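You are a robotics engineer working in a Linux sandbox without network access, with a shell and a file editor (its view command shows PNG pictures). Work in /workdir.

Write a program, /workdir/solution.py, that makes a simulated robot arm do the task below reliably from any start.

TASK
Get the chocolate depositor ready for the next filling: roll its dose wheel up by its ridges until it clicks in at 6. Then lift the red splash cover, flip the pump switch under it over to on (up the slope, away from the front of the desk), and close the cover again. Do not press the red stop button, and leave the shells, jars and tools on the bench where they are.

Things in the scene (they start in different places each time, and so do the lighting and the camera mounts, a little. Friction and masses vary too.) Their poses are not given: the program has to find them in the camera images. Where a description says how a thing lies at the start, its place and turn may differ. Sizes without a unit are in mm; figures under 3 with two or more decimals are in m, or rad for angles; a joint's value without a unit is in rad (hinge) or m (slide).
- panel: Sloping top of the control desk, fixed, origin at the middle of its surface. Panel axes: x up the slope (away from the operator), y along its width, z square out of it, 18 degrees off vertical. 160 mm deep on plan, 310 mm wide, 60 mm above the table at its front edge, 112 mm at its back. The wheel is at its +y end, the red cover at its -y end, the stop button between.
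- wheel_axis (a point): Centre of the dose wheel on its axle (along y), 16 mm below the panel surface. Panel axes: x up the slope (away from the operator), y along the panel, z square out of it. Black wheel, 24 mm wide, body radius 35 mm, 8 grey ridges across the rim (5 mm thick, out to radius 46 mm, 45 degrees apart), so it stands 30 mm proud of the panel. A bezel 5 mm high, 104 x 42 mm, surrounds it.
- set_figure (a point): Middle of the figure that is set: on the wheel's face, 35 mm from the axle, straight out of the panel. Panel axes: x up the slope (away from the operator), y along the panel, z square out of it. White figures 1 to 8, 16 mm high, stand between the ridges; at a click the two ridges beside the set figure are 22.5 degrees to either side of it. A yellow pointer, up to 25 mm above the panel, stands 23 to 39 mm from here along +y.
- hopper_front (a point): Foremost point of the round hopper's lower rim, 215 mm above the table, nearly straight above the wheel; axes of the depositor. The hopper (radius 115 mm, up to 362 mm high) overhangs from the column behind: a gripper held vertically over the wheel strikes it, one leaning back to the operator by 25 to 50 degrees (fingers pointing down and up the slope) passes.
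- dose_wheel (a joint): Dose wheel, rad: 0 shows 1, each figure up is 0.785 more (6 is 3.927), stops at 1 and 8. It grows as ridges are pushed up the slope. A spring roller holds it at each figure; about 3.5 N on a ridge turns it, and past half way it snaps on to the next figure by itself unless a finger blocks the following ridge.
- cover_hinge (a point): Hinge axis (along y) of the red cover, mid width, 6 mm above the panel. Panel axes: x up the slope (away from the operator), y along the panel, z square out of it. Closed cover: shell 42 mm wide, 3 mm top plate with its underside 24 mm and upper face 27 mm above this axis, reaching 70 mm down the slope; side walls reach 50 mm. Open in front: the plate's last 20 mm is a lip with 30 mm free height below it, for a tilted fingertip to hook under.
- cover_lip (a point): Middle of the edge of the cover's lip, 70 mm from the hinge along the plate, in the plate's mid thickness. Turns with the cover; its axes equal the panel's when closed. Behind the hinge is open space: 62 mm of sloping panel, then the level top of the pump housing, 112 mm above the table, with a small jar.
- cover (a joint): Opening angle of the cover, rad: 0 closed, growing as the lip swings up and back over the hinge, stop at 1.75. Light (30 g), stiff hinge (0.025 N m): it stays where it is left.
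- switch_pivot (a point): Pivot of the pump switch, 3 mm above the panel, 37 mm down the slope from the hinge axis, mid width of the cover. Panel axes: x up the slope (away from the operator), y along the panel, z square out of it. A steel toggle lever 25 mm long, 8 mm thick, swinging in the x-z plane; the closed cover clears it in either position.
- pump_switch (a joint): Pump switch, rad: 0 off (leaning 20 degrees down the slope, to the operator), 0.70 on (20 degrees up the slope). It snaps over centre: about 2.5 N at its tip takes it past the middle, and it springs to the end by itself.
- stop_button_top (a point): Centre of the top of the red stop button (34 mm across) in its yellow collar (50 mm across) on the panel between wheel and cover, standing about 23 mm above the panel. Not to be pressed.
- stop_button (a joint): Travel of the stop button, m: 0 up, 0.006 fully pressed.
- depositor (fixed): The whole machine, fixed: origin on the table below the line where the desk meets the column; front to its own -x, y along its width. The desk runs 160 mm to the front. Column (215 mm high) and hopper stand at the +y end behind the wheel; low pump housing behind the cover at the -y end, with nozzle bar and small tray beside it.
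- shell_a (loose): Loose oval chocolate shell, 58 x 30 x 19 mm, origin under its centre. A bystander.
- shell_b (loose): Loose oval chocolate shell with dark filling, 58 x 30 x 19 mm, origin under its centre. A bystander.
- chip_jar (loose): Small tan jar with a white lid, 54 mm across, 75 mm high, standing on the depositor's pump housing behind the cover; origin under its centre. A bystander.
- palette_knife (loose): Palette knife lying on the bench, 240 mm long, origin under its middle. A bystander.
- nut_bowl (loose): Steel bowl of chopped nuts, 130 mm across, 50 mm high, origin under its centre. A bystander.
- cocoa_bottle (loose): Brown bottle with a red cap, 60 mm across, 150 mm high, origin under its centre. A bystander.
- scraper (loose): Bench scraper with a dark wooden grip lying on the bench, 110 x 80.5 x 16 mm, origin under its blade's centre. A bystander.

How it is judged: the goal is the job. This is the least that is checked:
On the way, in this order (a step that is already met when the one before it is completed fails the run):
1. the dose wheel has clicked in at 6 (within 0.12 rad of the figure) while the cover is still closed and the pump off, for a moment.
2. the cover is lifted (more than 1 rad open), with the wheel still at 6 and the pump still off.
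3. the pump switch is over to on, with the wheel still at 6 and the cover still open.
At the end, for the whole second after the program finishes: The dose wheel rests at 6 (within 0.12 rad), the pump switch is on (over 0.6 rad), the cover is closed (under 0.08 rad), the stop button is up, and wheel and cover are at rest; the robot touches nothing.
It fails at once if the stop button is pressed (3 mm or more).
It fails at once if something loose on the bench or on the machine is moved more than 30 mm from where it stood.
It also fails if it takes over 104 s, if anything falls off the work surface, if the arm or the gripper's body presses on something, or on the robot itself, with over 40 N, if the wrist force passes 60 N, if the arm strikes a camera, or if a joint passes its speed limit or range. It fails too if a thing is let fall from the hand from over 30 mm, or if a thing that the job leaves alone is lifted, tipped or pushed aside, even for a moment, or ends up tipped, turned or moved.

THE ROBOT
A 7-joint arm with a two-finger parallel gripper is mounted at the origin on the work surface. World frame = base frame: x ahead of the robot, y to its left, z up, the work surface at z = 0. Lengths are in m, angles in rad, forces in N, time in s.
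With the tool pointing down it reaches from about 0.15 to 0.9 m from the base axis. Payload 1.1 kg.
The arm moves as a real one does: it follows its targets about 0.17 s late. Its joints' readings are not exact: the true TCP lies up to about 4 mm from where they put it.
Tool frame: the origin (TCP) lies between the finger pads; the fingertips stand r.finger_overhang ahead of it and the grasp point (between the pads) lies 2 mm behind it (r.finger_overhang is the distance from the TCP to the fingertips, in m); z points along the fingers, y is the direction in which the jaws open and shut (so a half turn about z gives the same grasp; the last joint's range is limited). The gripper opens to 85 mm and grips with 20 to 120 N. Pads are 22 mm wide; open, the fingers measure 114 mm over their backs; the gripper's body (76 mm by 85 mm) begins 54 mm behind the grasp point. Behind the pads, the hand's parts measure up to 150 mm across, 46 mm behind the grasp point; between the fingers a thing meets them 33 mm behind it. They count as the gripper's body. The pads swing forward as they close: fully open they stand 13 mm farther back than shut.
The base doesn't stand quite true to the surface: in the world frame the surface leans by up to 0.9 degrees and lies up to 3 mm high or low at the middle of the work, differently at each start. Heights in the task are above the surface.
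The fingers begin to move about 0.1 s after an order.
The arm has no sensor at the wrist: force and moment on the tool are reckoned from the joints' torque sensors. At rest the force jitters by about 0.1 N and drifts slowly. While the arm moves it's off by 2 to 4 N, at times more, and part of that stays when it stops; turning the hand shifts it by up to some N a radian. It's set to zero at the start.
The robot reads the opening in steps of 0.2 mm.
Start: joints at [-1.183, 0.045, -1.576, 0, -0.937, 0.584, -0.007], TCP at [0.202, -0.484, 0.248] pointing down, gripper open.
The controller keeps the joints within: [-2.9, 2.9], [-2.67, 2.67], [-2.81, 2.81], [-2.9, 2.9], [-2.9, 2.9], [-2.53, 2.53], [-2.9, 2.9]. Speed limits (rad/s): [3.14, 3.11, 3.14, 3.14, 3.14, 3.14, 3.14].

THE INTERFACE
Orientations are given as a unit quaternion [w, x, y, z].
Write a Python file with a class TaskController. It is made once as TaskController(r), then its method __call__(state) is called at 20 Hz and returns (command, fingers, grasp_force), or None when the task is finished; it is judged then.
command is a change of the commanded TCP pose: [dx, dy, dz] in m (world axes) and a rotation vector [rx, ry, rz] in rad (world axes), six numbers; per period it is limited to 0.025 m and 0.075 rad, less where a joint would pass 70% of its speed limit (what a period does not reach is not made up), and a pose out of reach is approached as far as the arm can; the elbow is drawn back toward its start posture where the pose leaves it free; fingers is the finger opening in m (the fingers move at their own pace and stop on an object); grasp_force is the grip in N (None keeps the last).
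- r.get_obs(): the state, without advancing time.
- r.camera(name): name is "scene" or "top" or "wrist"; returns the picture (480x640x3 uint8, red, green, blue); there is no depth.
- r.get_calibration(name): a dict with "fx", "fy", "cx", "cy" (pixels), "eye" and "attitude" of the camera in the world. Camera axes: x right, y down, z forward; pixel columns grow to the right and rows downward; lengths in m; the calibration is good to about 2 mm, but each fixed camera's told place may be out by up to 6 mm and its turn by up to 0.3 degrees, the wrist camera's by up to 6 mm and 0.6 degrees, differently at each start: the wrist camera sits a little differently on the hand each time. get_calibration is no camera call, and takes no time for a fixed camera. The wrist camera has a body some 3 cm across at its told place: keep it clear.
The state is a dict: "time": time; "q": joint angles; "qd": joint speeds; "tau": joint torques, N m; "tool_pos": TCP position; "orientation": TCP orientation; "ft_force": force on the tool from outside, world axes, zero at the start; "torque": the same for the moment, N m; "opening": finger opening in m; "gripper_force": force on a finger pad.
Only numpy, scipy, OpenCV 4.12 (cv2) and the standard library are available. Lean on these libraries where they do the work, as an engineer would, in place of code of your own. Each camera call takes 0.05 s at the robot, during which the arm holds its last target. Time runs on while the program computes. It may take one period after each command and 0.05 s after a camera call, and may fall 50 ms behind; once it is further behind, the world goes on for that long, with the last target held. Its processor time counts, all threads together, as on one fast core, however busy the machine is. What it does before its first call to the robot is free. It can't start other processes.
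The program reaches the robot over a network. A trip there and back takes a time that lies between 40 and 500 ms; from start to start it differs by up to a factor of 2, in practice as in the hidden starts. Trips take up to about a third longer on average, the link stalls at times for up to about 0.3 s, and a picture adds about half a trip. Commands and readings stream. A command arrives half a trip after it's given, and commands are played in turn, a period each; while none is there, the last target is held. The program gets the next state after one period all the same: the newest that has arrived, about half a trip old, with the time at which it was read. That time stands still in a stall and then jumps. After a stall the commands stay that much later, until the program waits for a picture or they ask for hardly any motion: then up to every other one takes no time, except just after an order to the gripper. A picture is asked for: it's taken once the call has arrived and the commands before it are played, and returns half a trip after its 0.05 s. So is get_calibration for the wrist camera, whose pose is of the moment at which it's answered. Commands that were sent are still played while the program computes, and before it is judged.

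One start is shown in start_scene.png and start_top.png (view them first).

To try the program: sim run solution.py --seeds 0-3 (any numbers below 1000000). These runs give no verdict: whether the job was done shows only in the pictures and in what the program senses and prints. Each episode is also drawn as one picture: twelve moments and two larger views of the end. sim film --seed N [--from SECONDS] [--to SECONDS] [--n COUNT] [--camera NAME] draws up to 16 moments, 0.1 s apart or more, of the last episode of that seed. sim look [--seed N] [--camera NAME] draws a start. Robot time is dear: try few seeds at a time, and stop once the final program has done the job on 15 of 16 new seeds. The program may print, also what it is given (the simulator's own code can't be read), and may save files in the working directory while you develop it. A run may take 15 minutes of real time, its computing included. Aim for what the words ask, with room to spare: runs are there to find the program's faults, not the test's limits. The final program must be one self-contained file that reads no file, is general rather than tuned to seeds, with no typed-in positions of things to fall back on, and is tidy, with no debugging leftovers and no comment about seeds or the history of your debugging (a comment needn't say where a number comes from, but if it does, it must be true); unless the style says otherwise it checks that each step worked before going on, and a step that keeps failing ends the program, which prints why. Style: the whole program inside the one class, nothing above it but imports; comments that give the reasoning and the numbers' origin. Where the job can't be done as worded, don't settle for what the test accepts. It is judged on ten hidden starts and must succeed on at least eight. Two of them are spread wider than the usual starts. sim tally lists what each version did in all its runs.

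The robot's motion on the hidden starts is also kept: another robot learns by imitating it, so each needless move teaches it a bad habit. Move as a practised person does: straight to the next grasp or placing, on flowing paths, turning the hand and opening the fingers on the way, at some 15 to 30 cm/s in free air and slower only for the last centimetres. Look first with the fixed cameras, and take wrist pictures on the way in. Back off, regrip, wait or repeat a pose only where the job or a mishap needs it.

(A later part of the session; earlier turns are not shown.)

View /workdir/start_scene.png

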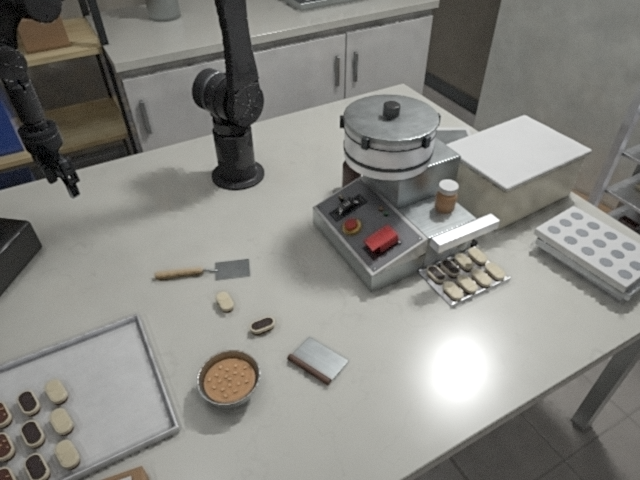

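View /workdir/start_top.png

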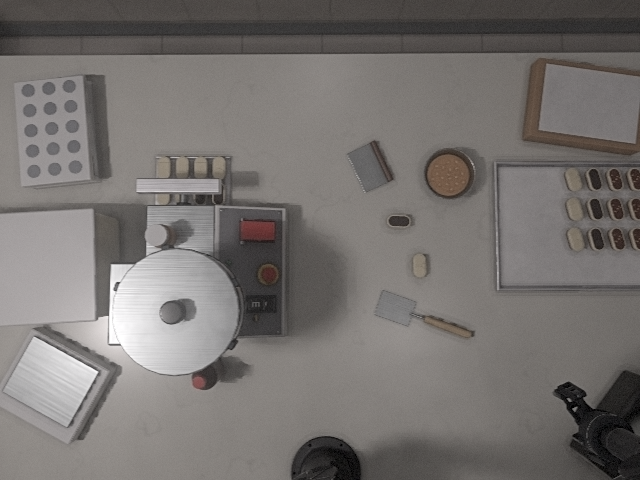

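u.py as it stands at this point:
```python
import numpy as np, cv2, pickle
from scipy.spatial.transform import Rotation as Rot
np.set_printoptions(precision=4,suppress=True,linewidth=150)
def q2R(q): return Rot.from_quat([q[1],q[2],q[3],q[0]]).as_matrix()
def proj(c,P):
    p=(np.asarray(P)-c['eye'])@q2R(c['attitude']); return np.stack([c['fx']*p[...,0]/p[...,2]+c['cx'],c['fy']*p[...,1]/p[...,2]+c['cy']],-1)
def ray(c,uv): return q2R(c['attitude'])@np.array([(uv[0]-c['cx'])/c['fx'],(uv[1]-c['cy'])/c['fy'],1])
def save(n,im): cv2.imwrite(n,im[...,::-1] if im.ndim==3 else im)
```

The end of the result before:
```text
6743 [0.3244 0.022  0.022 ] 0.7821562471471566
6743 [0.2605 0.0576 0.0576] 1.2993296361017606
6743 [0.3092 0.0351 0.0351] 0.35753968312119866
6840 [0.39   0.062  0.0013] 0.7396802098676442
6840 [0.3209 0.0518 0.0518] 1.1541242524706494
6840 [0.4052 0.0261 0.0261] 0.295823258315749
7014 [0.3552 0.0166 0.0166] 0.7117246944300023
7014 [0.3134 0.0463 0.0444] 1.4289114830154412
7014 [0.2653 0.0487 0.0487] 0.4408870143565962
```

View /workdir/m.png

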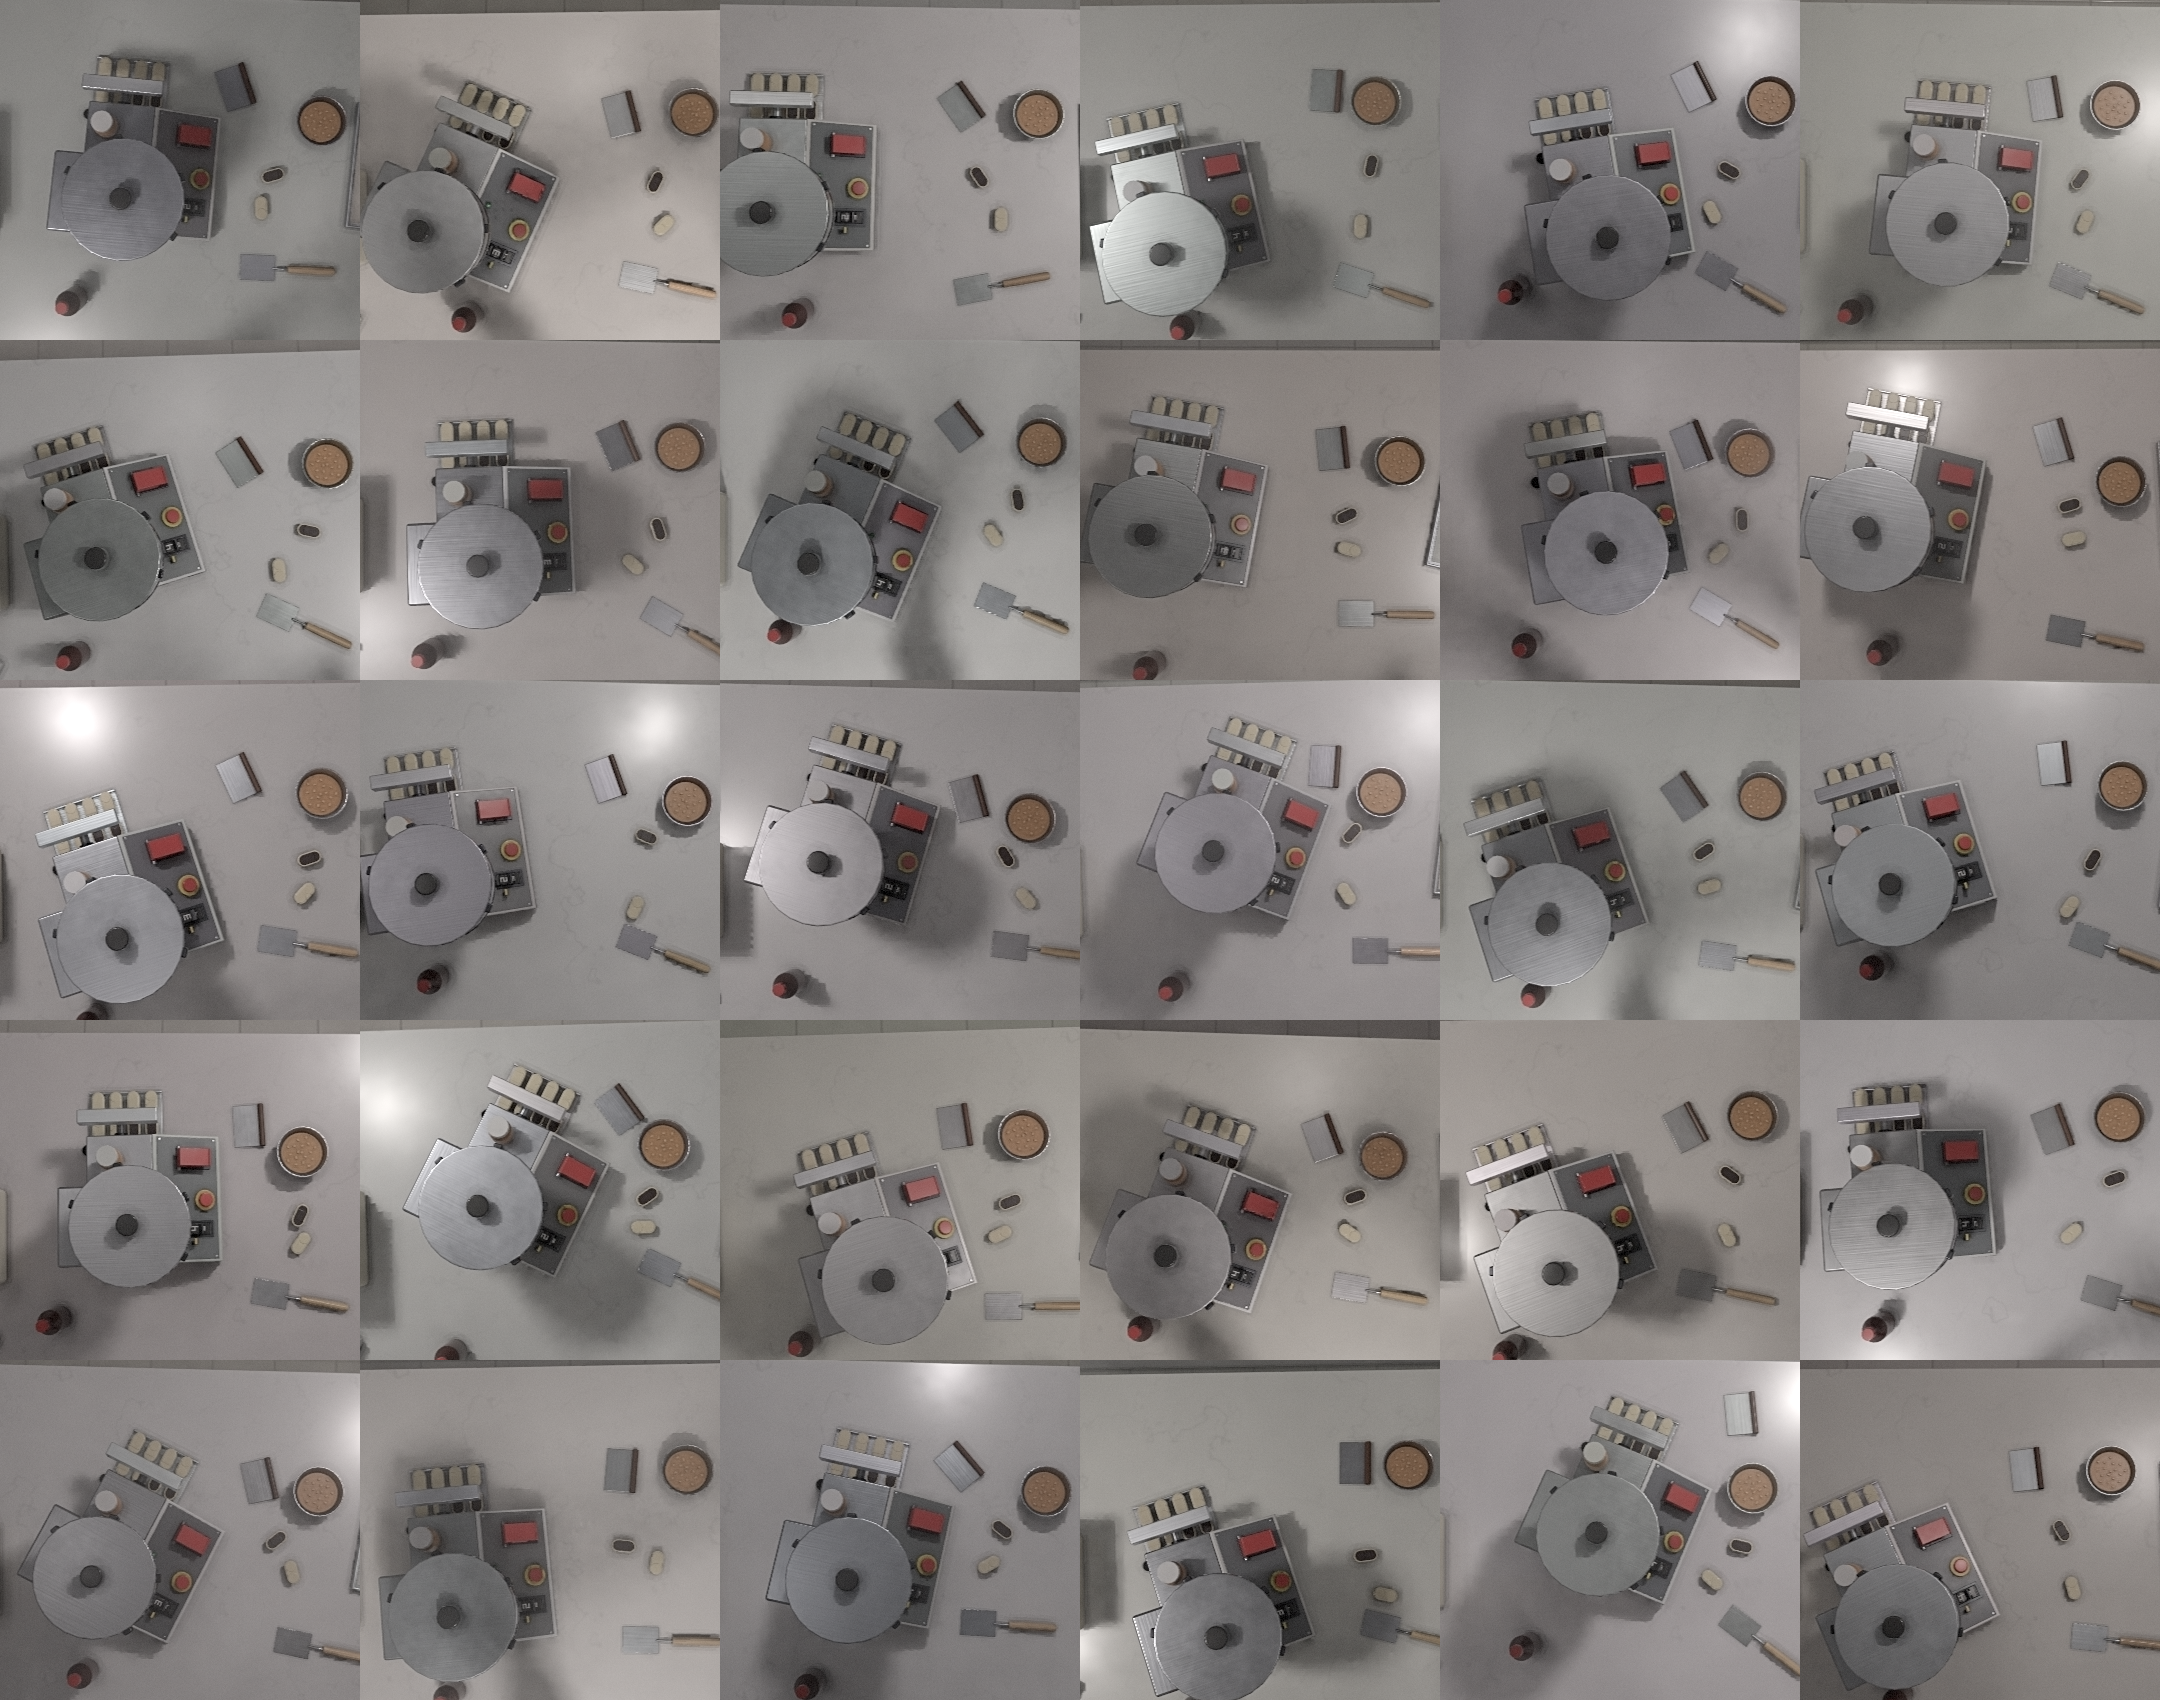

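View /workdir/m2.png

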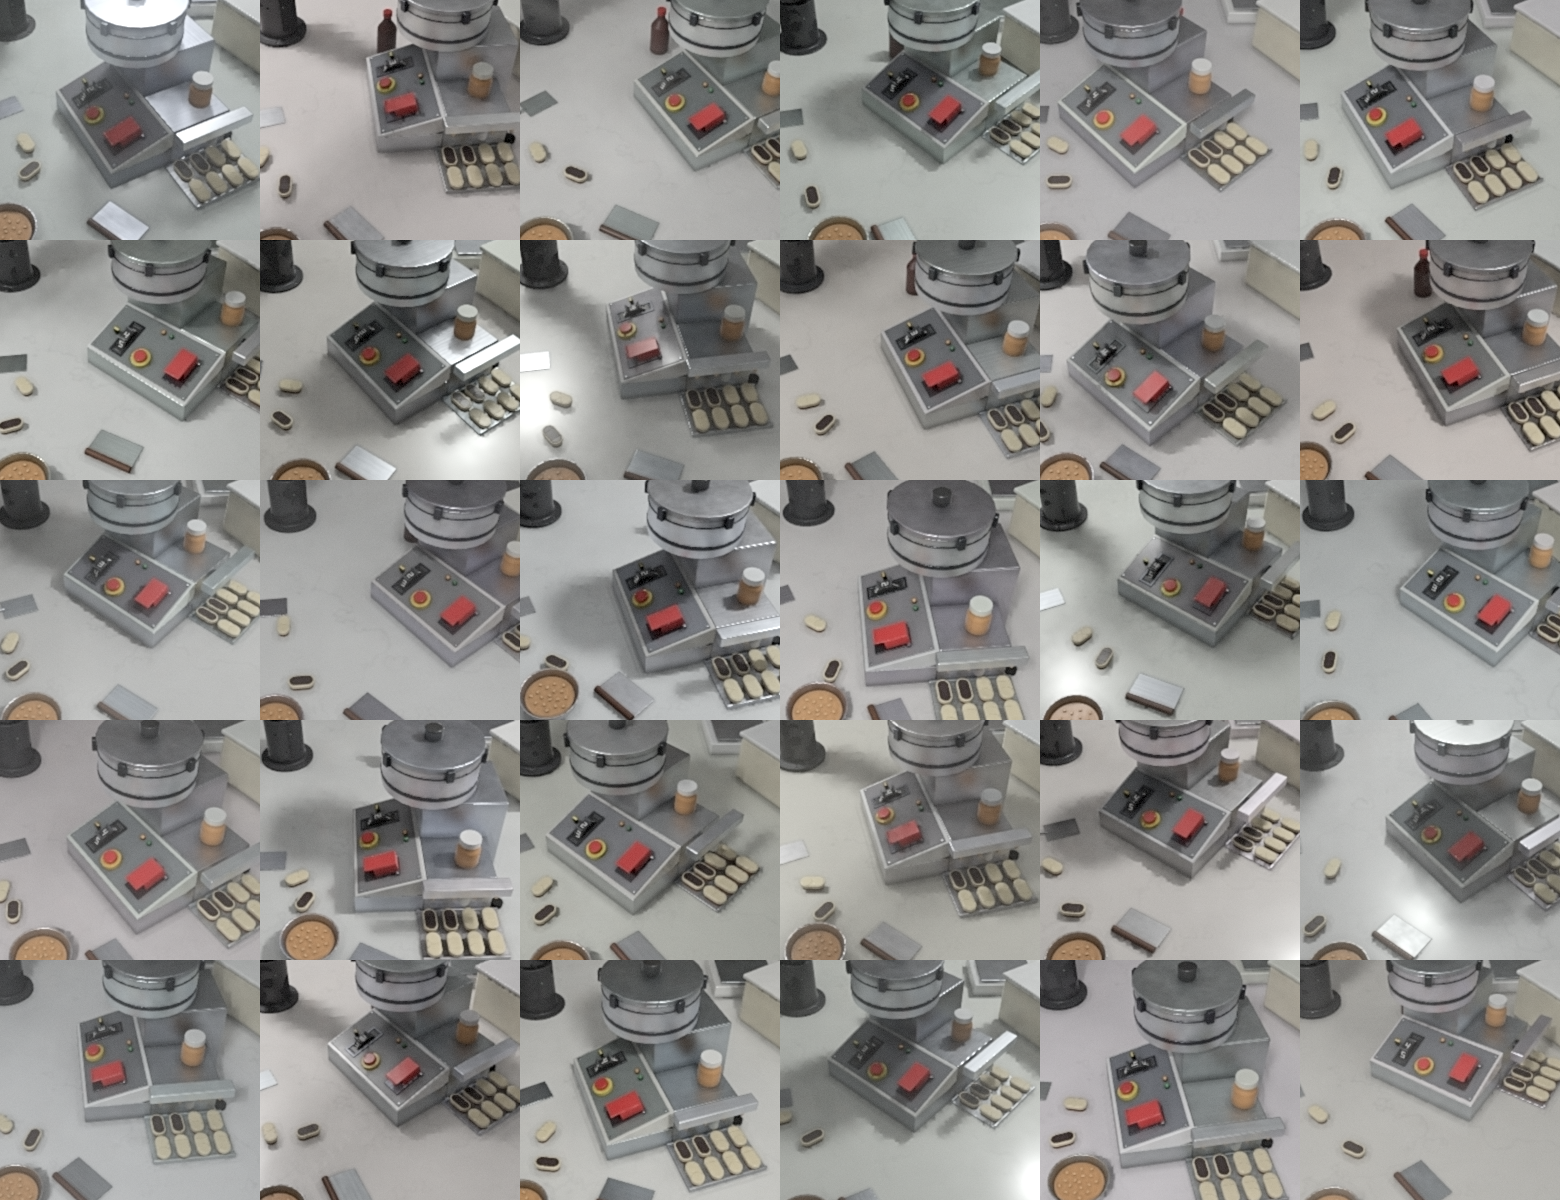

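```bash
cd /workdir; cat > solution.py <<'E'
import cv2
import numpy as np
from scipy.ndimage import map_coordinates
from scipy.optimize import minimize
from scipy.spatial.transform import Rotation as Rot


class TaskController:
    """Sets the dose wheel to 6, lifts the cover, flips the pump switch, closes the cover.

    The shut fingers serve as one 22 mm wide fingertip for all four jobs. The fixed cameras find
    the panel roughly; the wrist camera then measures it against the fingers themselves, which
    cancels the errors of the camera mount and of the joint readings. Each job is checked in a
    wrist picture taken on the way to the next one.

    Lengths are in mm. Unless said otherwise, points are in panel axes (x up the slope, y along
    the width, z out of it), and "tilt" is the fingers' lean back from the panel's normal.
    """

    class Failure(Exception):
        """A step that keeps failing; the message says why."""

    # The machine. Sizes are from the task; places on the panel were measured in wrist pictures.
    SLOPE = np.radians(18)
    PANEL_HEIGHT = 86.0                      # midway between its edges, 60 and 112 high
    AXLE = np.array([-9.5, 75.0, -16.0])
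    HINGE = np.array([23.5, -95.5, 6.0])
    BUTTON = np.array([-39.7, 5.8, 23.0])
    CLICK = np.pi / 4
    DOSE = 5 * CLICK                         # the wheel's angle at figure 6
    FIGURES = ("bc", "abged", "abgcd", "fgbc", "afgcd", "afgecd", "abc", "abcdefg")  # 7 segments

    # The hand.
    PAD = 11.0                               # half the fingertip's width
    TILT = np.radians(17)                    # 35 degrees off vertical: passes the hopper
    HOOK_TILT = np.radians(37)               # gets under the lip; the camera stays above the bowl
    GRIP = 20.0

    # Motion, in mm/s and mm/s^2.
    PERIOD = 0.05
    FAST, NEAR, WORK, GENTLE = 280.0, 160.0, 80.0, 35.0
    ACCELERATION = 600.0
    TURN_RADIUS = 300.0                      # a turn counts as the way it moves the arm's wrist
    SETTLE = 7                               # periods: twice the arm's lag of 0.17 s
    TRIES = 3

    def __init__(self, r):
        self.r = r
        self.overhang = 1000 * r.finger_overhang
        self.panel_edges = self._panel_edges()
        self.cover_edges = self._cover_edges()
        self.open_edges, self.shut_edges = self._finger_edges()
        self.steps = self._job()

    def __call__(self, state):
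        self.state = state
        try:
            command = next(self.steps, None)
        except self.Failure as why:
            print(f"Stopped at {state['time']:.1f} s: {why}")
            return None
        return None if command is None else (command, 0.0, self.GRIP)

    # ------------------------------------------------------------------ the job

    def _job(self):
        self.target = self._tool_pose(self.state)
        self._find_panel()
        self._calibrate_wrist_camera()
        yield from self._set_wheel()
        yield from self._open_cover()
        yield from self._flip_switch()
        yield from self._close_cover()
        print(f"Done at {self.state['time']:.1f} s: wheel at 6, pump on, cover closed.")

    def _set_wheel(self):
        over_wheel = self._by_wheel(-10, 105)
        yield from self._move([self._point(self._by_wheel(-50, 190), self.FAST, 120),
                               self._point(over_wheel, self.FAST)])
        yield from self._look(self.panel_edges, rough=True)
        for attempt in range(self.TRIES + 1):
            angle = self._read_wheel()
            if attempt and abs(angle - self.DOSE) < 0.08:
                return
            if attempt == self.TRIES:
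                raise self.Failure(f"the wheel stays at {1 + angle / self.CLICK:.1f}, not at 6")
            # The check is made on the way to the cover, high above the stop button.
            yield from self._move(self._strokes(angle) + [self._point([-35, 25, 75], self.NEAR)])
            yield from self._look(self.panel_edges + self.cover_edges)

    def _strokes(self, angle):
        """Waypoints that roll the wheel from this angle to 6, one click a stroke.

        The fingertip runs straight past the wheel like a rack's tooth, 39 from the axle: 4 clear
        of the body and 7 deep in the ridges. That carries a ridge some 40 degrees, well past half
        way, and then loses it, so a stroke cannot give two clicks. At 53 it clears the ridges.
        """
        low, high = 39.0, 53.0
        path = [self._point(self._by_wheel(-20, 70), self.NEAR, 20)]
        if angle < self.DOSE + self.CLICK / 3:
            # A wheel resting between two figures offers a ridge that is already part way on.
            figure = np.floor(angle / self.CLICK + 1 / 3)
            ahead = angle - figure * self.CLICK
            strokes = []
            for _ in range(int(5 - figure)):
                ridge = self.TILT - self.CLICK / 2 + ahead
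                face = min(46 * np.sin(ridge), low * np.tan(ridge)) - 2.5
                strokes.append((face - 3.5 - self.PAD, 10.0))    # enter 3.5 behind the ridge
                ahead = 0.0
        else:
            # Past 6, the fingertip's back draws the ridges down the slope.
            strokes = [(12.5, -24.0)] * max(1, int(round((angle - self.DOSE) / self.CLICK)))
        for start, end in strokes:
            path += [self._point(self._by_wheel(start, high), self.NEAR, 6),
                     self._point(self._by_wheel(start, low), self.WORK, 3),
                     self._point(self._by_wheel(end, low), self.WORK, 4),
                     self._point(self._by_wheel(end, high), self.WORK, 6)]
        if strokes:
            path[0] = self._point(self._by_wheel(strokes[0][0], 70), self.NEAR, 20)
            path[-1] = self._point(self._by_wheel(strokes[-1][1], 72), self.NEAR, 20)
        return path

    def _open_cover(self):
        tilt = self.HOOK_TILT
        front = lambda x, z, *how: self._corner(+1, x, z, tilt, *how)
        path = [front(-84, 60, self.FAST, 40), front(-80, 15.5, self.NEAR, 6), front(-65, 15.5, self.WORK, 3)]
        for beta in np.radians(np.linspace(25, 103, 8)):
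            radius = np.interp(beta, np.radians([15, 45]), [66, 62])
            path.append(front(-radius * np.cos(beta), radius * np.sin(beta), self.WORK, 10))
        path[-1] = path[-1][:3] + (1,)
        path.append(self._corner(+1, -34, 65, self.TILT, self.NEAR))
        yield from self._move(path)
        yield from self._look(self.panel_edges)

    def _flip_switch(self):
        front = lambda x, z, *how: self._corner(+1, x, z, self.TILT, *how)
        yield from self._move([front(-60, 45, self.NEAR, 20), front(-55, 14, self.NEAR, 5),
                               front(-37.5, 14, self.WORK, 0), front(-46, 45, self.WORK, 15),
                               front(-22, 90, self.NEAR)])
        yield from self._look(self.panel_edges)

    def _close_cover(self):
        back = lambda x, z, *how: self._corner(-1, x, z, self.TILT, *how)
        path = [back(20, 86, self.NEAR, 14), back(21, 61, self.NEAR, 6)]
        for beta in np.radians(np.linspace(95, 32, 7)):
            path.append(back(-64 * np.cos(beta), 64 * np.sin(beta), self.WORK, 10))
        path += [back(-58, 27, self.GENTLE, 0), back(-75, 85, self.NEAR)]
        yield from self._move(path)
        yield from self._look(self.panel_edges)

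    # ------------------------------------------------------------------ motion

    @staticmethod
    def _finger_axes(tilt):
        """Unit vectors across the fingertip (up the slope) and back along the fingers."""
        c, s = np.cos(tilt), np.sin(tilt)
        return np.array([c, 0, s]), np.array([-s, 0, c])

    def _by_wheel(self, across, back):
        """The point at these distances from the axle, along the fingers' axes."""
        a, b = self._finger_axes(self.TILT)
        return self.AXLE + across * a + back * b

    def _point(self, tip, speed, rounding=0.0, tilt=TILT):
        """Waypoint: middle of the fingertip, tilt, speed on the way there, corner rounding."""
        return np.asarray(tip, float), tilt, speed, rounding

    def _corner(self, side, x, z, tilt, speed, rounding=0.0):
        """Waypoint with the fingertip's front (+1) or back (-1) edge at (x, z) from the hinge."""
        tip = self.HINGE + [x, 0, z] - side * self.PAD * self._finger_axes(tilt)[0]
        return self._point(tip, speed, rounding, tilt)

    def _move(self, waypoints):
        """Commands for one flowing motion through the waypoints, from rest to rest."""
        origin, axes = self._panel_pose(self.estimate)
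        square = Rot.from_euler("y", np.pi)      # fingers into the panel, camera down the slope
        position, turn = self.target
        tip = axes.inv().apply(position + turn.apply([0, 0, self.overhang]) - origin)
        nodes = [np.r_[tip, self.TURN_RADIUS * (axes.inv() * turn * square.inv()).as_rotvec()]]
        nodes += [np.r_[w[0], 0, -self.TURN_RADIUS * w[1], 0] for w in waypoints]
        poses = self._time_path(np.array(nodes), [w[2] for w in waypoints], [w[3] for w in waypoints])
        turns = axes * Rot.from_rotvec(poses[:, 3:] / self.TURN_RADIUS) * square
        positions = origin + axes.apply(poses[:, :3]) - turns.apply([0, 0, self.overhang])
        for next_position, next_turn in zip(positions, turns):
            position, turn = self.target
            self.target = next_position, next_turn
            yield np.r_[(next_position - position) / 1000, (next_turn * turn.inv()).as_rotvec()]

    def _time_path(self, nodes, speeds, roundings):
        """Rounds a polyline's corners and samples it once a period within the speed limits."""
        legs = np.diff(nodes, axis=0)
        lengths = np.maximum(np.linalg.norm(legs, axis=1), 1e-6)
        along = legs / lengths[:, None]
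        points, limits = [nodes[:1]], [[0.0]]
        for i, node in enumerate(nodes[1:]):
            last = i == len(legs) - 1
            cut = 0.0 if last else min(roundings[i], 0.49 * lengths[i], 0.49 * lengths[i + 1])
            begin, end = points[-1][-1], node - cut * along[i]
            t = np.linspace(0, 1, 3 + int(np.linalg.norm(end - begin)))[1:, None]
            points.append(begin + t * (end - begin))
            limits.append(np.full(len(t), speeds[i]))
            if cut:                              # a quadratic Bezier curve round the corner
                t = np.linspace(0, 1, 6 + int(2 * cut))[1:, None]
                points.append(node - (1 - t) ** 2 * cut * along[i] + t ** 2 * cut * along[i + 1])
                limits.append(np.linspace(speeds[i], speeds[i + 1], len(t)))
            else:
                limits[-1][-1] = 0.0
        points, speed = np.vstack(points), np.concatenate(limits)
        steps = np.diff(points, axis=0)
        ds = np.maximum(np.linalg.norm(steps, axis=1), 1e-9)
        bend = np.linalg.norm(np.diff(steps / ds[:, None], axis=0), axis=1) / (0.5 * (ds[1:] + ds[:-1]))
        speed[1:-1] = np.minimum(speed[1:-1], np.sqrt(self.ACCELERATION / (bend + 1e-9)))
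        # v^2 may change by at most 2 a s, going forward and going backward.
        room = 2 * self.ACCELERATION * np.r_[0, np.cumsum(ds)]
        squared = np.minimum(np.minimum.accumulate(speed ** 2 - room) + room,
                             np.minimum.accumulate((speed ** 2 + room)[::-1])[::-1] - room)
        speed = np.sqrt(np.maximum(squared, 0))
        times = np.r_[0, np.cumsum(2 * ds / np.maximum(speed[1:] + speed[:-1], 1e-3))]
        # Each period's pose is sampled, so a turning point is held for one period to be reached.
        for i in np.flatnonzero(speed[1:-1] < 1e-3)[::-1] + 1:
            points = np.insert(points, i, points[i], axis=0)
            times = np.r_[times[:i + 1], times[i:] + 2 * self.PERIOD]
        ticks = np.arange(1, np.ceil(times[-1] / self.PERIOD) + 1) * self.PERIOD
        return np.column_stack([np.interp(ticks, times, column) for column in points.T])

    # ------------------------------------------------------------------ cameras

    @staticmethod
    def _rotation(wxyz):
        return Rot.from_quat(np.roll(wxyz, -1))

    def _tool_pose(self, state):
        return 1000 * np.array(state["tool_pos"]), self._rotation(state["orientation"])

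    @staticmethod
    def _pixels(lens, points):
        """Pixels of points given in a camera's axes."""
        return points[..., :2] / points[..., 2:] * [lens["fx"], lens["fy"]] + [lens["cx"], lens["cy"]]

    @staticmethod
    def _sample(image, pixels):
        return map_coordinates(image, [pixels[..., 1], pixels[..., 0]], order=1, mode="nearest")

    @staticmethod
    def _tints(picture):
        """Redness and yellowness, as shares of the brightness; orange things have little redness."""
        r, g, b = cv2.split(cv2.GaussianBlur(picture, (0, 0), 1.0).astype(np.float32))
        return np.clip((r - g - abs(g - b)) / (r + 20), 0, 0.4), np.clip((g - b) / (r + 20), 0, 0.4)

    def _level_panel(self, x, y, yaw):
        """Pose of the panel of a machine that stands on a true table."""
        return np.array([x, y, self.PANEL_HEIGHT]), Rot.from_euler("ZY", [yaw, -self.SLOPE])

    def _find_panel(self):
        """Rough pose of the panel: the two fixed cameras' mean, or the surer if they disagree."""
        for _ in range(self.TRIES):
            (best, pose), (_, other) = sorted((self._match_colours(name) for name in ("top", "scene")),
                                              key=lambda match: -match[0])
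            if best > 0.35:
                break
        else:
            raise self.Failure("the fixed cameras do not show the red cover and the stop button")
        gap = other - pose
        gap[2] = (gap[2] + np.pi) % (2 * np.pi) - np.pi
        if np.hypot(gap[0], gap[1]) < 35 and abs(gap[2]) < 0.15:
            pose = pose + gap / 2
        self.rough_pose = self._level_panel(*pose)

    def _match_colours(self, name):
        """Score and (x, y, yaw) of the best match of red cover, red button and yellow collar."""
        red, yellow = self._tints(self.r.camera(name))
        lens = self.r.get_calibration(name)
        eye, attitude = 1000 * np.array(lens["eye"]), self._rotation(lens["attitude"]).as_matrix()
        turn = np.linspace(0, 2 * np.pi, 12, endpoint=False)
        ring = np.c_[np.cos(turn), np.sin(turn), 0 * turn]
        middle = self.HINGE + [-34, 0, 27]
        lid = middle + np.array([[x, y, 0] for x in np.linspace(-33, 33, 7) for y in (-17, 0, 17)])
        parts = ((red, lid, 1.0), (red, middle + ring * [58, 46, 0], -0.5),
                 (red, self.BUTTON + 10 * ring, 0.7), (yellow, self.BUTTON + 21 * ring - [0, 0, 12], 0.7))
        slope = Rot.from_euler("y", -self.SLOPE)

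        def score(poses):                        # rows of (x, y) of the lid's middle, and yaw
            c, s = np.cos(poses[:, 2:]), np.sin(poses[:, 2:])
            total = 0.0
            for tint, points, weight in parts:
                x, y, z = slope.apply(points - middle).T
                world = np.stack([poses[:, :1] + c * x - s * y, poses[:, 1:2] + s * x + c * y,
                                  height + z + 0 * c], axis=-1)
                total += weight * self._sample(tint, self._pixels(lens, (world - eye) @ attitude)).mean(1)
            return total

        # Try the four largest red patches as the cover, turned every way.
        height = self.PANEL_HEIGHT + slope.apply(middle)[2]
        patches, poses = cv2.GaussianBlur(red, (0, 0), 6), []
        for _ in range(4):
            u, v = cv2.minMaxLoc(patches)[3]
            cv2.circle(patches, (u, v), 25, 0, -1)
            ray = attitude @ [(u - lens["cx"]) / lens["fx"], (v - lens["cy"]) / lens["fy"], 1]
            x, y, _ = eye + ray * (height - eye[2]) / ray[2]
            poses += [(x, y, yaw) for yaw in np.radians(np.arange(0, 360, 4))]
        poses = np.array(poses)
        start = poses[score(poses).argmax()]
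        fit = minimize(lambda pose: -score(pose[None])[0], start, method="Nelder-Mead",
                       options={"initial_simplex": start + np.vstack([np.zeros(3), np.diag([4, 4, 0.04])]),
                                "maxfev": 60})
        x, y, yaw = fit.x
        offset = self._level_panel(0, 0, yaw)[1].apply(middle)
        return -fit.fun, np.array([x - offset[0], y - offset[1], yaw])

    # ------------------------------------------------------------------ edge models

    # An edge is a list of (point, tangent, channel, sign). It runs anticlockwise round its face,
    # and the sign tells whether the channel is higher (+1) or lower (-1) inside, or either (0).
    GREY, RED, YELLOW, GREEN = range(4)

    @staticmethod
    def _line(a, b, count, channel, sign):
        a, b = np.array(a, float), np.array(b, float)
        tangent = (b - a) / np.linalg.norm(b - a)
        return [(a + t * (b - a), tangent, channel, sign) for t in np.linspace(0.08, 0.92, count)]

    @staticmethod
    def _arc(centre, radius, first, last, count, channel):
        return [(centre + radius * np.array([np.cos(t), np.sin(t), 0]), np.array([-np.sin(t), np.cos(t), 0]),
                 channel, 1) for t in np.radians(np.linspace(first, last, count))]

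    def _panel_edges(self):
        """Face plate, desk front, bezel, stop button and two lamps, as fitted to wrist pictures."""
        edges = self._line((-84.3, 155, 0), (-84.3, -155, 0), 30, self.GREY, 1)
        plate = [(-75.4, 148.5, 2.5), (-75.4, -148.5, 2.5), (75.5, -148.5, 2.5), (75.5, 148.5, 2.5)]
        for i, count in enumerate((30, 14, 30, 14)):
            edges += self._line(plate[i], plate[(i + 1) % 4], count, self.GREY, -1)
        x, y = self.AXLE[:2]
        edges += self._line((x - 52, y + 21, 2.5), (x - 52, y - 21, 2.5), 8, self.GREY, -1)
        bezel = [(x - 52, y - 21, 5), (x + 52, y - 21, 5), (x + 52, y + 21, 5), (x - 52, y + 21, 5)]
        for a, b in zip(bezel, bezel[1:]):
            edges += self._line(a, b, 10, self.GREY, -1)
        edges += self._arc(self.BUTTON - [0, 0, 19.6], 24.5, 120, 240, 14, self.YELLOW)
        edges += self._arc(self.BUTTON, 16.2, -80, 80, 14, self.RED)
        edges += self._arc(np.array([52.9, -20.2, 8.1]), 5, 0, 330, 12, self.GREEN)
        edges += self._arc(np.array([52.9, 3.9, 8.1]), 5, 0, 330, 12, self.RED)
        return edges

    def _cover_edges(self):
        """Outline of the closed cover's top plate, the lip's bead last."""
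        at = lambda x, y, z=27.0: self.HINGE + [x, y, z]
        return (self._line(at(-65, -21), at(3.2, -21), 12, self.RED, 1)
                + self._line(at(3.2, -21), at(3.2, 21), 10, self.RED, 1)
                + self._line(at(-71.6, 21, 26.1), at(-71.6, -21, 26.1), 10, self.RED, 1))

    def _finger_edges(self):
        """Edges of the open and of the shut pads, in tool axes, as fitted to wrist pictures."""
        opened, shut, x = [], [], self.PAD
        for s in (1, -1):
            opened += self._line((x, 50 * s, 0.4), (x, 43.8 * s, 0.4), 6, self.GREY, -s)
            opened += self._line((9, 42.8 * s, 4.4), (-9, 42.8 * s, 4.4), 10, self.GREY, -s)
            opened += self._line((-x, 42.8 * s, 1.4), (-x, 42.8 * s, -25.6), 14, self.GREY, -s)
            shut += self._line((x, 6.8 * s, 1.6), (x, 6.8 * s, -20.5), 8, self.GREY, -s)
            shut += self._line((x, 1.5 * s, 13.6), (x, 1.5 * s, -20.5), 10, self.GREY, s)
        shut += self._line((x, 6.8, -20.5), (x, -6.8, -20.5), 8, self.GREY, -1)
        shut += self._line((x, 6.8, 13.6), (x, -6.8, 13.6), 8, self.GREY, 0)
        return opened, shut

    # ------------------------------------------------------------------ pose from the wrist camera

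    # The estimate holds shift and rotation vector of the camera on the hand (0:6) and of the
    # panel (6:12), from the told mount and from the fixed cameras' rough pose.

    def _panel_pose(self, estimate):
        origin, axes = self.rough_pose
        return origin + estimate[6:9], Rot.from_rotvec(estimate[9:]) * axes

    def _views(self, estimate):
        """(matrix, shift) that take tool points and panel points into the wrist camera's axes."""
        to_camera = (Rot.from_rotvec(estimate[3:6]) * self.mount[1]).as_matrix().T
        shift = -to_camera @ (self.mount[0] + estimate[:3])
        from_world = to_camera @ self.seen_from[1].as_matrix().T
        origin, axes = self._panel_pose(estimate)
        return ((to_camera, shift),
                (from_world @ axes.as_matrix(), from_world @ (origin - self.seen_from[0]) + shift))

    def _project(self, points, view=None):
        """Pixels of panel points in the last wrist picture, or of any points in a given view."""
        matrix, shift = view or self._views(self.estimate)[1]
        return self._pixels(self.lens, points @ matrix.T + shift)

    def _in_sight(self, pixels):
        """Whether pixels lie in the picture and beside the outline of the shut hand."""
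        u, v = pixels[..., 0], pixels[..., 1]
        tip_u, tip_v = self._project(np.array([self.PAD, 0, 14]), self._views(self.estimate)[0])
        half_width = np.interp(v - tip_v, [0, 8, 12, 55, 75, 160], [28, 30, 52, 68, 160, 340])
        return (u > 4) & (u < 635) & (v > 4) & (v < 475) & ((v < tip_v - 5) | (abs(u - tip_u + 5) > half_width))

    def _take_picture(self):
        self.picture = self.r.camera("wrist")
        self.seen_from = self._tool_pose(self.r.get_obs())
        r, g, b = cv2.split(cv2.GaussianBlur(self.picture.astype(np.float32), (0, 0), 0.7))
        self.channels = (r + g + b) / 3, r - g, g - b, g - r

    def _calibrate_wrist_camera(self):
        """Finds how the camera sits on the hand from the open fingers, black against the bench."""
        self.lens = self.r.get_calibration("wrist")
        position, turn = self.target
        self.mount = (turn.inv().apply(1000 * np.array(self.lens["eye"]) - position),
                      turn.inv() * self._rotation(self.lens["attitude"]))
        # Standard deviations: about half the task's bounds on the mount and on the table's lean.
        self.estimate = np.zeros(12)
        self.covariance = np.diag(np.r_[[3] * 3, [0.005] * 3, 10, 10, 4, 0.008, 0.008, 0.04] ** 2)
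        for _ in range(self.TRIES):
            self._take_picture()
            if self._fit(self.open_edges, [], (24, 12, 6, 3, 2)):
                return
        raise self.Failure("the wrist camera does not show the fingers where they should be")

    def _look(self, edges, rough=False):
        """Lets the arm settle, takes a wrist picture and refines the panel's pose by these edges."""
        # The joints' errors change a little from one place to the next.
        self.covariance[6:, 6:] += np.diag(np.r_[[1.0] * 3, [0.002] * 3] ** 2)
        for _ in range(self.TRIES):
            for _ in range(self.SETTLE):
                yield np.zeros(6)
            self._take_picture()
            if rough:
                self._centre_on_button()
            if self._fit(self.shut_edges, edges, (14, 10, 6, 4, 3, 2) if rough else (7, 4, 2.5, 2)):
                return
        raise self.Failure("the wrist camera does not show the panel where it should be")

    def _centre_on_button(self):
        """Slides the panel's estimate over the table until the stop button is where it is seen."""
        expected = self._project(self.BUTTON)
        red = self._tints(self.picture)[0]
        v, u = np.nonzero(red > 0.12)
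        seen = expected
        for radius in (90, 60, 55):              # pixels; the button's own radius is about 40
            near = np.hypot(u - seen[0], v - seen[1]) < radius
            if near.sum() < 300:
                return
            seen = np.array([u[near].mean(), v[near].mean()])
        axes = self._panel_pose(self.estimate)[1]
        centre = self.BUTTON - [0, 0, 3]         # the red side of the cap is seen too
        slides = centre + axes.inv().apply(np.eye(3)[:2])
        expected = self._project(centre)
        self.estimate[6:8] += np.linalg.solve((self._project(slides) - expected).T, seen - expected)

    def _find_edges(self, model, view, reach):
        """Strongest step within reach pixels across each edge: place, normal, whether there is one."""
        points, tangents, channels, signs = model
        pixels = self._project(points, view)
        along = self._project(points + 0.1 * tangents, view) - pixels
        along /= np.linalg.norm(along, axis=1, keepdims=True)
        normal = np.c_[along[:, 1], -along[:, 0]]
        offsets = np.arange(-reach - 1, reach + 1.01, 0.25)
        grid = (pixels[:, None, None] + offsets[:, None, None] * normal[:, None, None]
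                + np.array([[-1.0], [1.0]]) * along[:, None, None])
        profile = np.zeros(grid.shape[:2])
        for channel in set(channels):
            rows = channels == channel
            profile[rows] = self._sample(self.channels[channel], grid[rows]).mean(2)
        step = profile[:, 4:] - profile[:, :-4]
        step = np.where(signs[:, None] == 0, abs(step), signs[:, None] * step)
        offset = offsets[step.argmax(1) + 2]
        return pixels + offset[:, None] * normal, normal, (step.max(1) > 3) & (abs(offset) < reach)

    def _fit(self, finger_edges, panel_edges, reaches):
        """Iterated Kalman update of the estimate by the picture's edges, from coarse to fine.

        Keeps the old estimate and returns False unless half the edges in sight end within a pixel.
        """
        models = [[np.array(column) for column in zip(*edges)] for edges in (finger_edges, panel_edges) if edges]
        if panel_edges:
            sight = self._in_sight(self._project(models[1][0]))
            models[1] = [column[sight] for column in models[1]]
        prior = np.linalg.inv(self.covariance)
        estimate = self.estimate.copy()
        nudges = np.diag(np.tile([1e-2] * 3 + [1e-4] * 3, 2))
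        for reach in reaches:
            found = [self._find_edges(model, view, reach) for model, view in zip(models, self._views(estimate))]
            places, normals, valid = (np.concatenate(column) for column in zip(*found))

            def misses(x):
                pixels = [self._project(model[0], view) for model, view in zip(models, self._views(x))]
                return ((np.vstack(pixels) - places) * normals).sum(1)

            miss = misses(estimate)
            jacobian = np.column_stack([(misses(estimate + d) - miss) / d.max() for d in nudges])
            change = np.zeros(12)
            for scale in (reach, reach / 2, reach / 4, reach / 4):   # Cauchy weights shed false edges
                weight = valid / (1 + ((miss + jacobian @ change) / scale) ** 2)
                information = prior + jacobian.T @ (weight[:, None] * jacobian)
                change = -np.linalg.solve(information, jacobian.T @ (weight * miss) + prior @ (estimate - self.estimate))
            estimate += change
        self.quality = (valid & (abs(miss + jacobian @ change) < 1))[-len(models[-1][0]):].mean()
        if not self.quality > 0.5:
            return False
        self.estimate, self.covariance = estimate, np.linalg.inv(information)
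        return True

    # ------------------------------------------------------------------ reading the machine

    def _camera_place(self):
        matrix, shift = self._views(self.estimate)[1]
        return -matrix.T @ shift

    def _figure_faces(self, places, up, right):
        """Brightness at (up, right) on a figure's face at each place, and whether it can be seen."""
        out = np.c_[np.sin(places), 0 * places, np.cos(places)][:, None]
        round_ = np.c_[np.cos(places), 0 * places, -np.sin(places)][:, None]
        points = self.AXLE + 35.5 * out + up[:, None] * round_ - right[:, None] * [0, 1, 0]
        pixels = self._project(points)
        sight = self._camera_place() - points
        lean = (sight * round_).sum(2) / np.maximum((sight * out).sum(2), 1e-6)
        # The ridges' inner top edges stand 15 to either side of the figure's middle and 8 above it.
        clear = (abs(up + 8 * lean) < 14.5) & (points[..., 2] > 5) & self._in_sight(pixels)
        return self._sample(self.channels[self.GREY], pixels), clear

    def _read_wheel(self):
        """The wheel's angle: the one at which its figures correlate best with the picture."""
        up, right = (g.ravel() for g in np.meshgrid(np.arange(-9.75, 10, 0.5), np.arange(-7.75, 8, 0.5)))
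        bars = {"a": (7, 0, 1, 5), "g": (0, 0, 1, 5), "d": (-7, 0, 1, 5), "b": (3.5, 4, 4.5, 1),
                "c": (-3.5, 4, 4.5, 1), "f": (3.5, -4, 4.5, 1), "e": (-3.5, -4, 4.5, 1)}
        lit = {k: (abs(up - u) < h) & (abs(right - v) < w) for k, (u, v, h, w) in bars.items()}
        figures = np.array([np.any([lit[k] for k in figure], axis=0) for figure in self.FIGURES], float)
        places = np.arange(-60, 46)              # degrees from the pointer
        grey, clear = self._figure_faces(np.radians(places), up, right)
        count = np.maximum(clear.sum(1, keepdims=True), 1)
        grey = clear * (grey - (clear * grey).sum(1, keepdims=True) / count)
        white = clear @ figures.T
        spread = np.sqrt((white - white ** 2 / count + 1) * ((grey ** 2).sum(1, keepdims=True) + 9 * count))
        match = np.maximum(grey @ figures.T / spread, 0) ** 2 * count / len(up)
        angles = np.arange(-10, 326)
        score = np.zeros(len(angles))
        for k in range(8):
            score += np.interp((angles - 45 * k + 180) % 360 - 180, places, match[:, k], left=0, right=0)
        best = angles[score.argmax()]
        self.reading = best, score.max(), score[abs(angles - best) > 20].max()
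        return np.radians(best)
E
cat > off.py <<'E'
from u import *
import glob,time,importlib,solution
class R:
    finger_overhang=.017
    def __init__(s,D): s.D=D;s.cur=(D['wrist'][0],D['wrist'][1],D['st'])
    def camera(s,n): return s.cur[0] if n=='wrist' else s.D[n][0]
    def get_calibration(s,n): return s.cur[1] if n=='wrist' else s.D[n][1]
    def get_obs(s): return s.cur[2]
def start(D):
    r=R(D);c=solution.TaskController(r);c.state=D['st'];c.target=c._tool_pose(D['st']);c._find_panel();c._calibrate_wrist_camera();return r,c
if __name__=='__main__':
  rows=[]
  for f in sorted(glob.glob('d/p*.pkl')):
    D=pickle.load(open(f,'rb'));t=time.process_time();r,c=start(D);print(f,time.process_time()-t,[c._match_colours(n) for n in('top','scene')],c.quality,c.estimate[:6])
    e0,c0=c.estimate.copy(),c.covariance.copy();row=[]
    for i in (0,1,2,3,4):
        c.estimate,c.covariance=e0.copy(),c0.copy();r.cur=D['views'][i];t=time.process_time()
        list(c._look(c.panel_edges+c.cover_edges,True));t=time.process_time()-t;o,a=c._panel_pose(c.estimate);c._read_wheel()
        print(i,round(t,3),round(c.quality,2),(o+a.apply(c.AXLE+[0,0,40])).round(1),(o+a.apply(c.HINGE+[-70,0,20])).round(1),a.as_euler('ZYX',degrees=True).round(2),c.estimate[:3].round(1),c.estimate[6:9].round(1),c.reading)
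        up,right=np.meshgrid(np.arange(12,-12,-.1),np.arange(-12,12,.1),indexing='ij')
        if i<3:
          for pl in (0,-45) if '7014' not in f else (22,-23):
            g,cl=c._figure_faces(np.radians([pl]),up.ravel(),right.ravel());g=np.clip(g*1.5*(.5+.5*cl),0,255).reshape(up.shape);g[::40,::3]=255;g[::3,::40]=255;row.append(g)
    rows.append(np.hstack(row))
  save('m.png',np.vstack(rows).astype(np.uint8))
E
OMP_NUM_THREADS=1 python3 off.py
```

View /workdir/m.png

```text
d/p6743.pkl 0.04695810699999997 [(np.float64(0.7325066328048706), array([581.8211,  22.6597,   1.4121])), (np.float64(0.7776637077331543), array([579.8881,  23.5829,   1.3894]))] 0.9833333333333333 [ 3.4456 -1.5805 -1.1659  0.0033  0.0007 -0.0035]
0 0.025 0.86 [502.   15.9 103. ] [662.7 -51.5  93.7] [ 79.14 -18.29  -0.16] [ 3.2 -1.7 -1.4] [-2.  -5.2 -2.7] (np.int64(90), np.float64(1.164893015774959), np.float64(0.7317049915629965))
1 0.025 0.89 [501.4  16.1 103. ] [662.1 -51.2  93.6] [ 79.14 -18.28  -0.08] [ 3.2 -1.6 -1.4] [-2.6 -4.9 -2.7] (np.int64(91), np.float64(1.2228396317973165), np.float64(0.7408223282061491))
2 0.021 0.85 [500.7  15.9 103. ] [661.4 -51.3  93.3] [ 79.15 -18.29   0.  ] [ 3.2 -1.7 -1.4] [-3.4 -5.1 -2.8] (np.int64(91), np.float64(1.08401962336831), np.float64(0.5996172157266095))
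3 0.018 0.89 [500.9  16.  103. ] [661.6 -51.3  93. ] [ 79.09 -18.29   0.09] [ 3.2 -1.7 -1.4] [-3.2 -5.  -2.9] (np.int64(92), np.float64(0.9357958827962608), np.float64(0.5575417146455492))
4 0.021 0.82 [501.8  15.  104.1] [662.4 -52.7  94.6] [ 79.01 -18.21  -0.04] [ 3.2 -1.6 -1.4] [-2.2 -6.2 -1.7] (np.int64(91), np.float64(1.2537771524120578), np.float64(0.717445574951639))
d/p6840.pkl 0.04254846899999998 [(np.float64(0.7526780366897583), array([599.7227,  94.4893,   1.2354])), (np.float64(0.773076057434082), array([614.698 ,  81.2571,   1.2161]))] 1.0 [ 1.3377  2.8985  0.4729 -0.0028  0.0001  0.0016]
0 0.025 0.89 [532.2  93.  104. ] [680.1   1.   93.5] [ 69.88 -18.01   0.32] [1.2 2.8 0.3] [ 1.  -5.1 -2.3] (np.int64(45), np.float64(0.9468970382142555), np.float64(0.7119515542323088))
1 0.023 0.91 [531.   92.5 104.1] [678.9   0.6  93.4] [ 69.89 -17.85   0.47] [1.2 2.8 0.3] [-0.3 -5.5 -2.4] (np.int64(46), np.float64(1.0829298587323355), np.float64(0.7451382129863198))
2 0.02 0.85 [530.4  92.2 104.2] [678.2   0.2  93.5] [ 69.86 -17.83   0.45] [1.2 2.8 0.3] [-0.9 -5.9 -2.3] (np.int64(47), np.float64(1.1058919862758332), np.float64(0.6801414319998724))
3 0.02 0.74 [530.4  92.  104.4] [678.2  -0.1  93.9] [ 69.81 -17.87   0.38] [1.4 2.7 0.5] [-0.8 -6.1 -2. ] (np.int64(47), np.float64(1.0033768597311983), np.float64(0.593291859172604))
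4 0.025 0.83 [531.9  91.1 105.1] [679.6  -1.1  95. ] [ 69.84 -17.85   0.26] [1.3 2.8 0.4] [ 0.6 -7.1 -1.1] (np.int64(46), np.float64(1.091954493814122), np.float64(0.7456307184955042))
d/p7014.pkl 0.03869639400000002 [(np.float64(0.7347134947776794), array([602.3273, -12.1359,   1.8328])), (np.float64(0.7962179183959961), array([610.687 , -12.9906,   1.7959]))] 0.8833333333333333 [-1.0927 -1.2414  1.8231 -0.0022  0.0001  0.0018]
0 0.025 0.76 [536.9 -42.9 100.9] [711.2 -41.   94.1] [102.74 -17.95  -0.95] [-1.3 -1.8  1.5] [ 0.4  2.  -3.8] (np.int64(67), np.float64(1.187970797493184), np.float64(0.7040005386132295))
1 0.024 0.88 [536.3 -42.9 101. ] [710.6 -41.3  94.3] [102.71 -17.91  -0.98] [-1.3 -1.8  1.5] [-0.2  1.9 -3.7] (np.int64(67), np.float64(0.9799520040070531), np.float64(0.6677025654520321))
2 0.019 0.83 [535.5 -43.2 100.7] [709.9 -41.6  93.8] [102.65 -18.03  -0.93] [-1.3 -1.8  1.5] [-1.   1.6 -4. ] (np.int64(68), np.float64(0.774021755452797), np.float64(0.615810104721667))
3 0.019 0.88 [535.8 -43.6 100.8] [710.2 -42.1  93.9] [102.64 -17.97  -0.92] [-1.3 -1.8  1.5] [-0.6  1.1 -3.9] (np.int64(68), np.float64(0.6518325762677915), np.float64(0.49041741230399055))
4 0.025 0.88 [537.  -44.2 101.3] [711.4 -43.1  94.7] [102.51 -17.84  -0.99] [-1.5 -1.7  1.3] [ 0.7  0.3 -3.4] (np.int64(67), np.float64(0.8877654544515508), np.float64(0.6918075830033474))
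```

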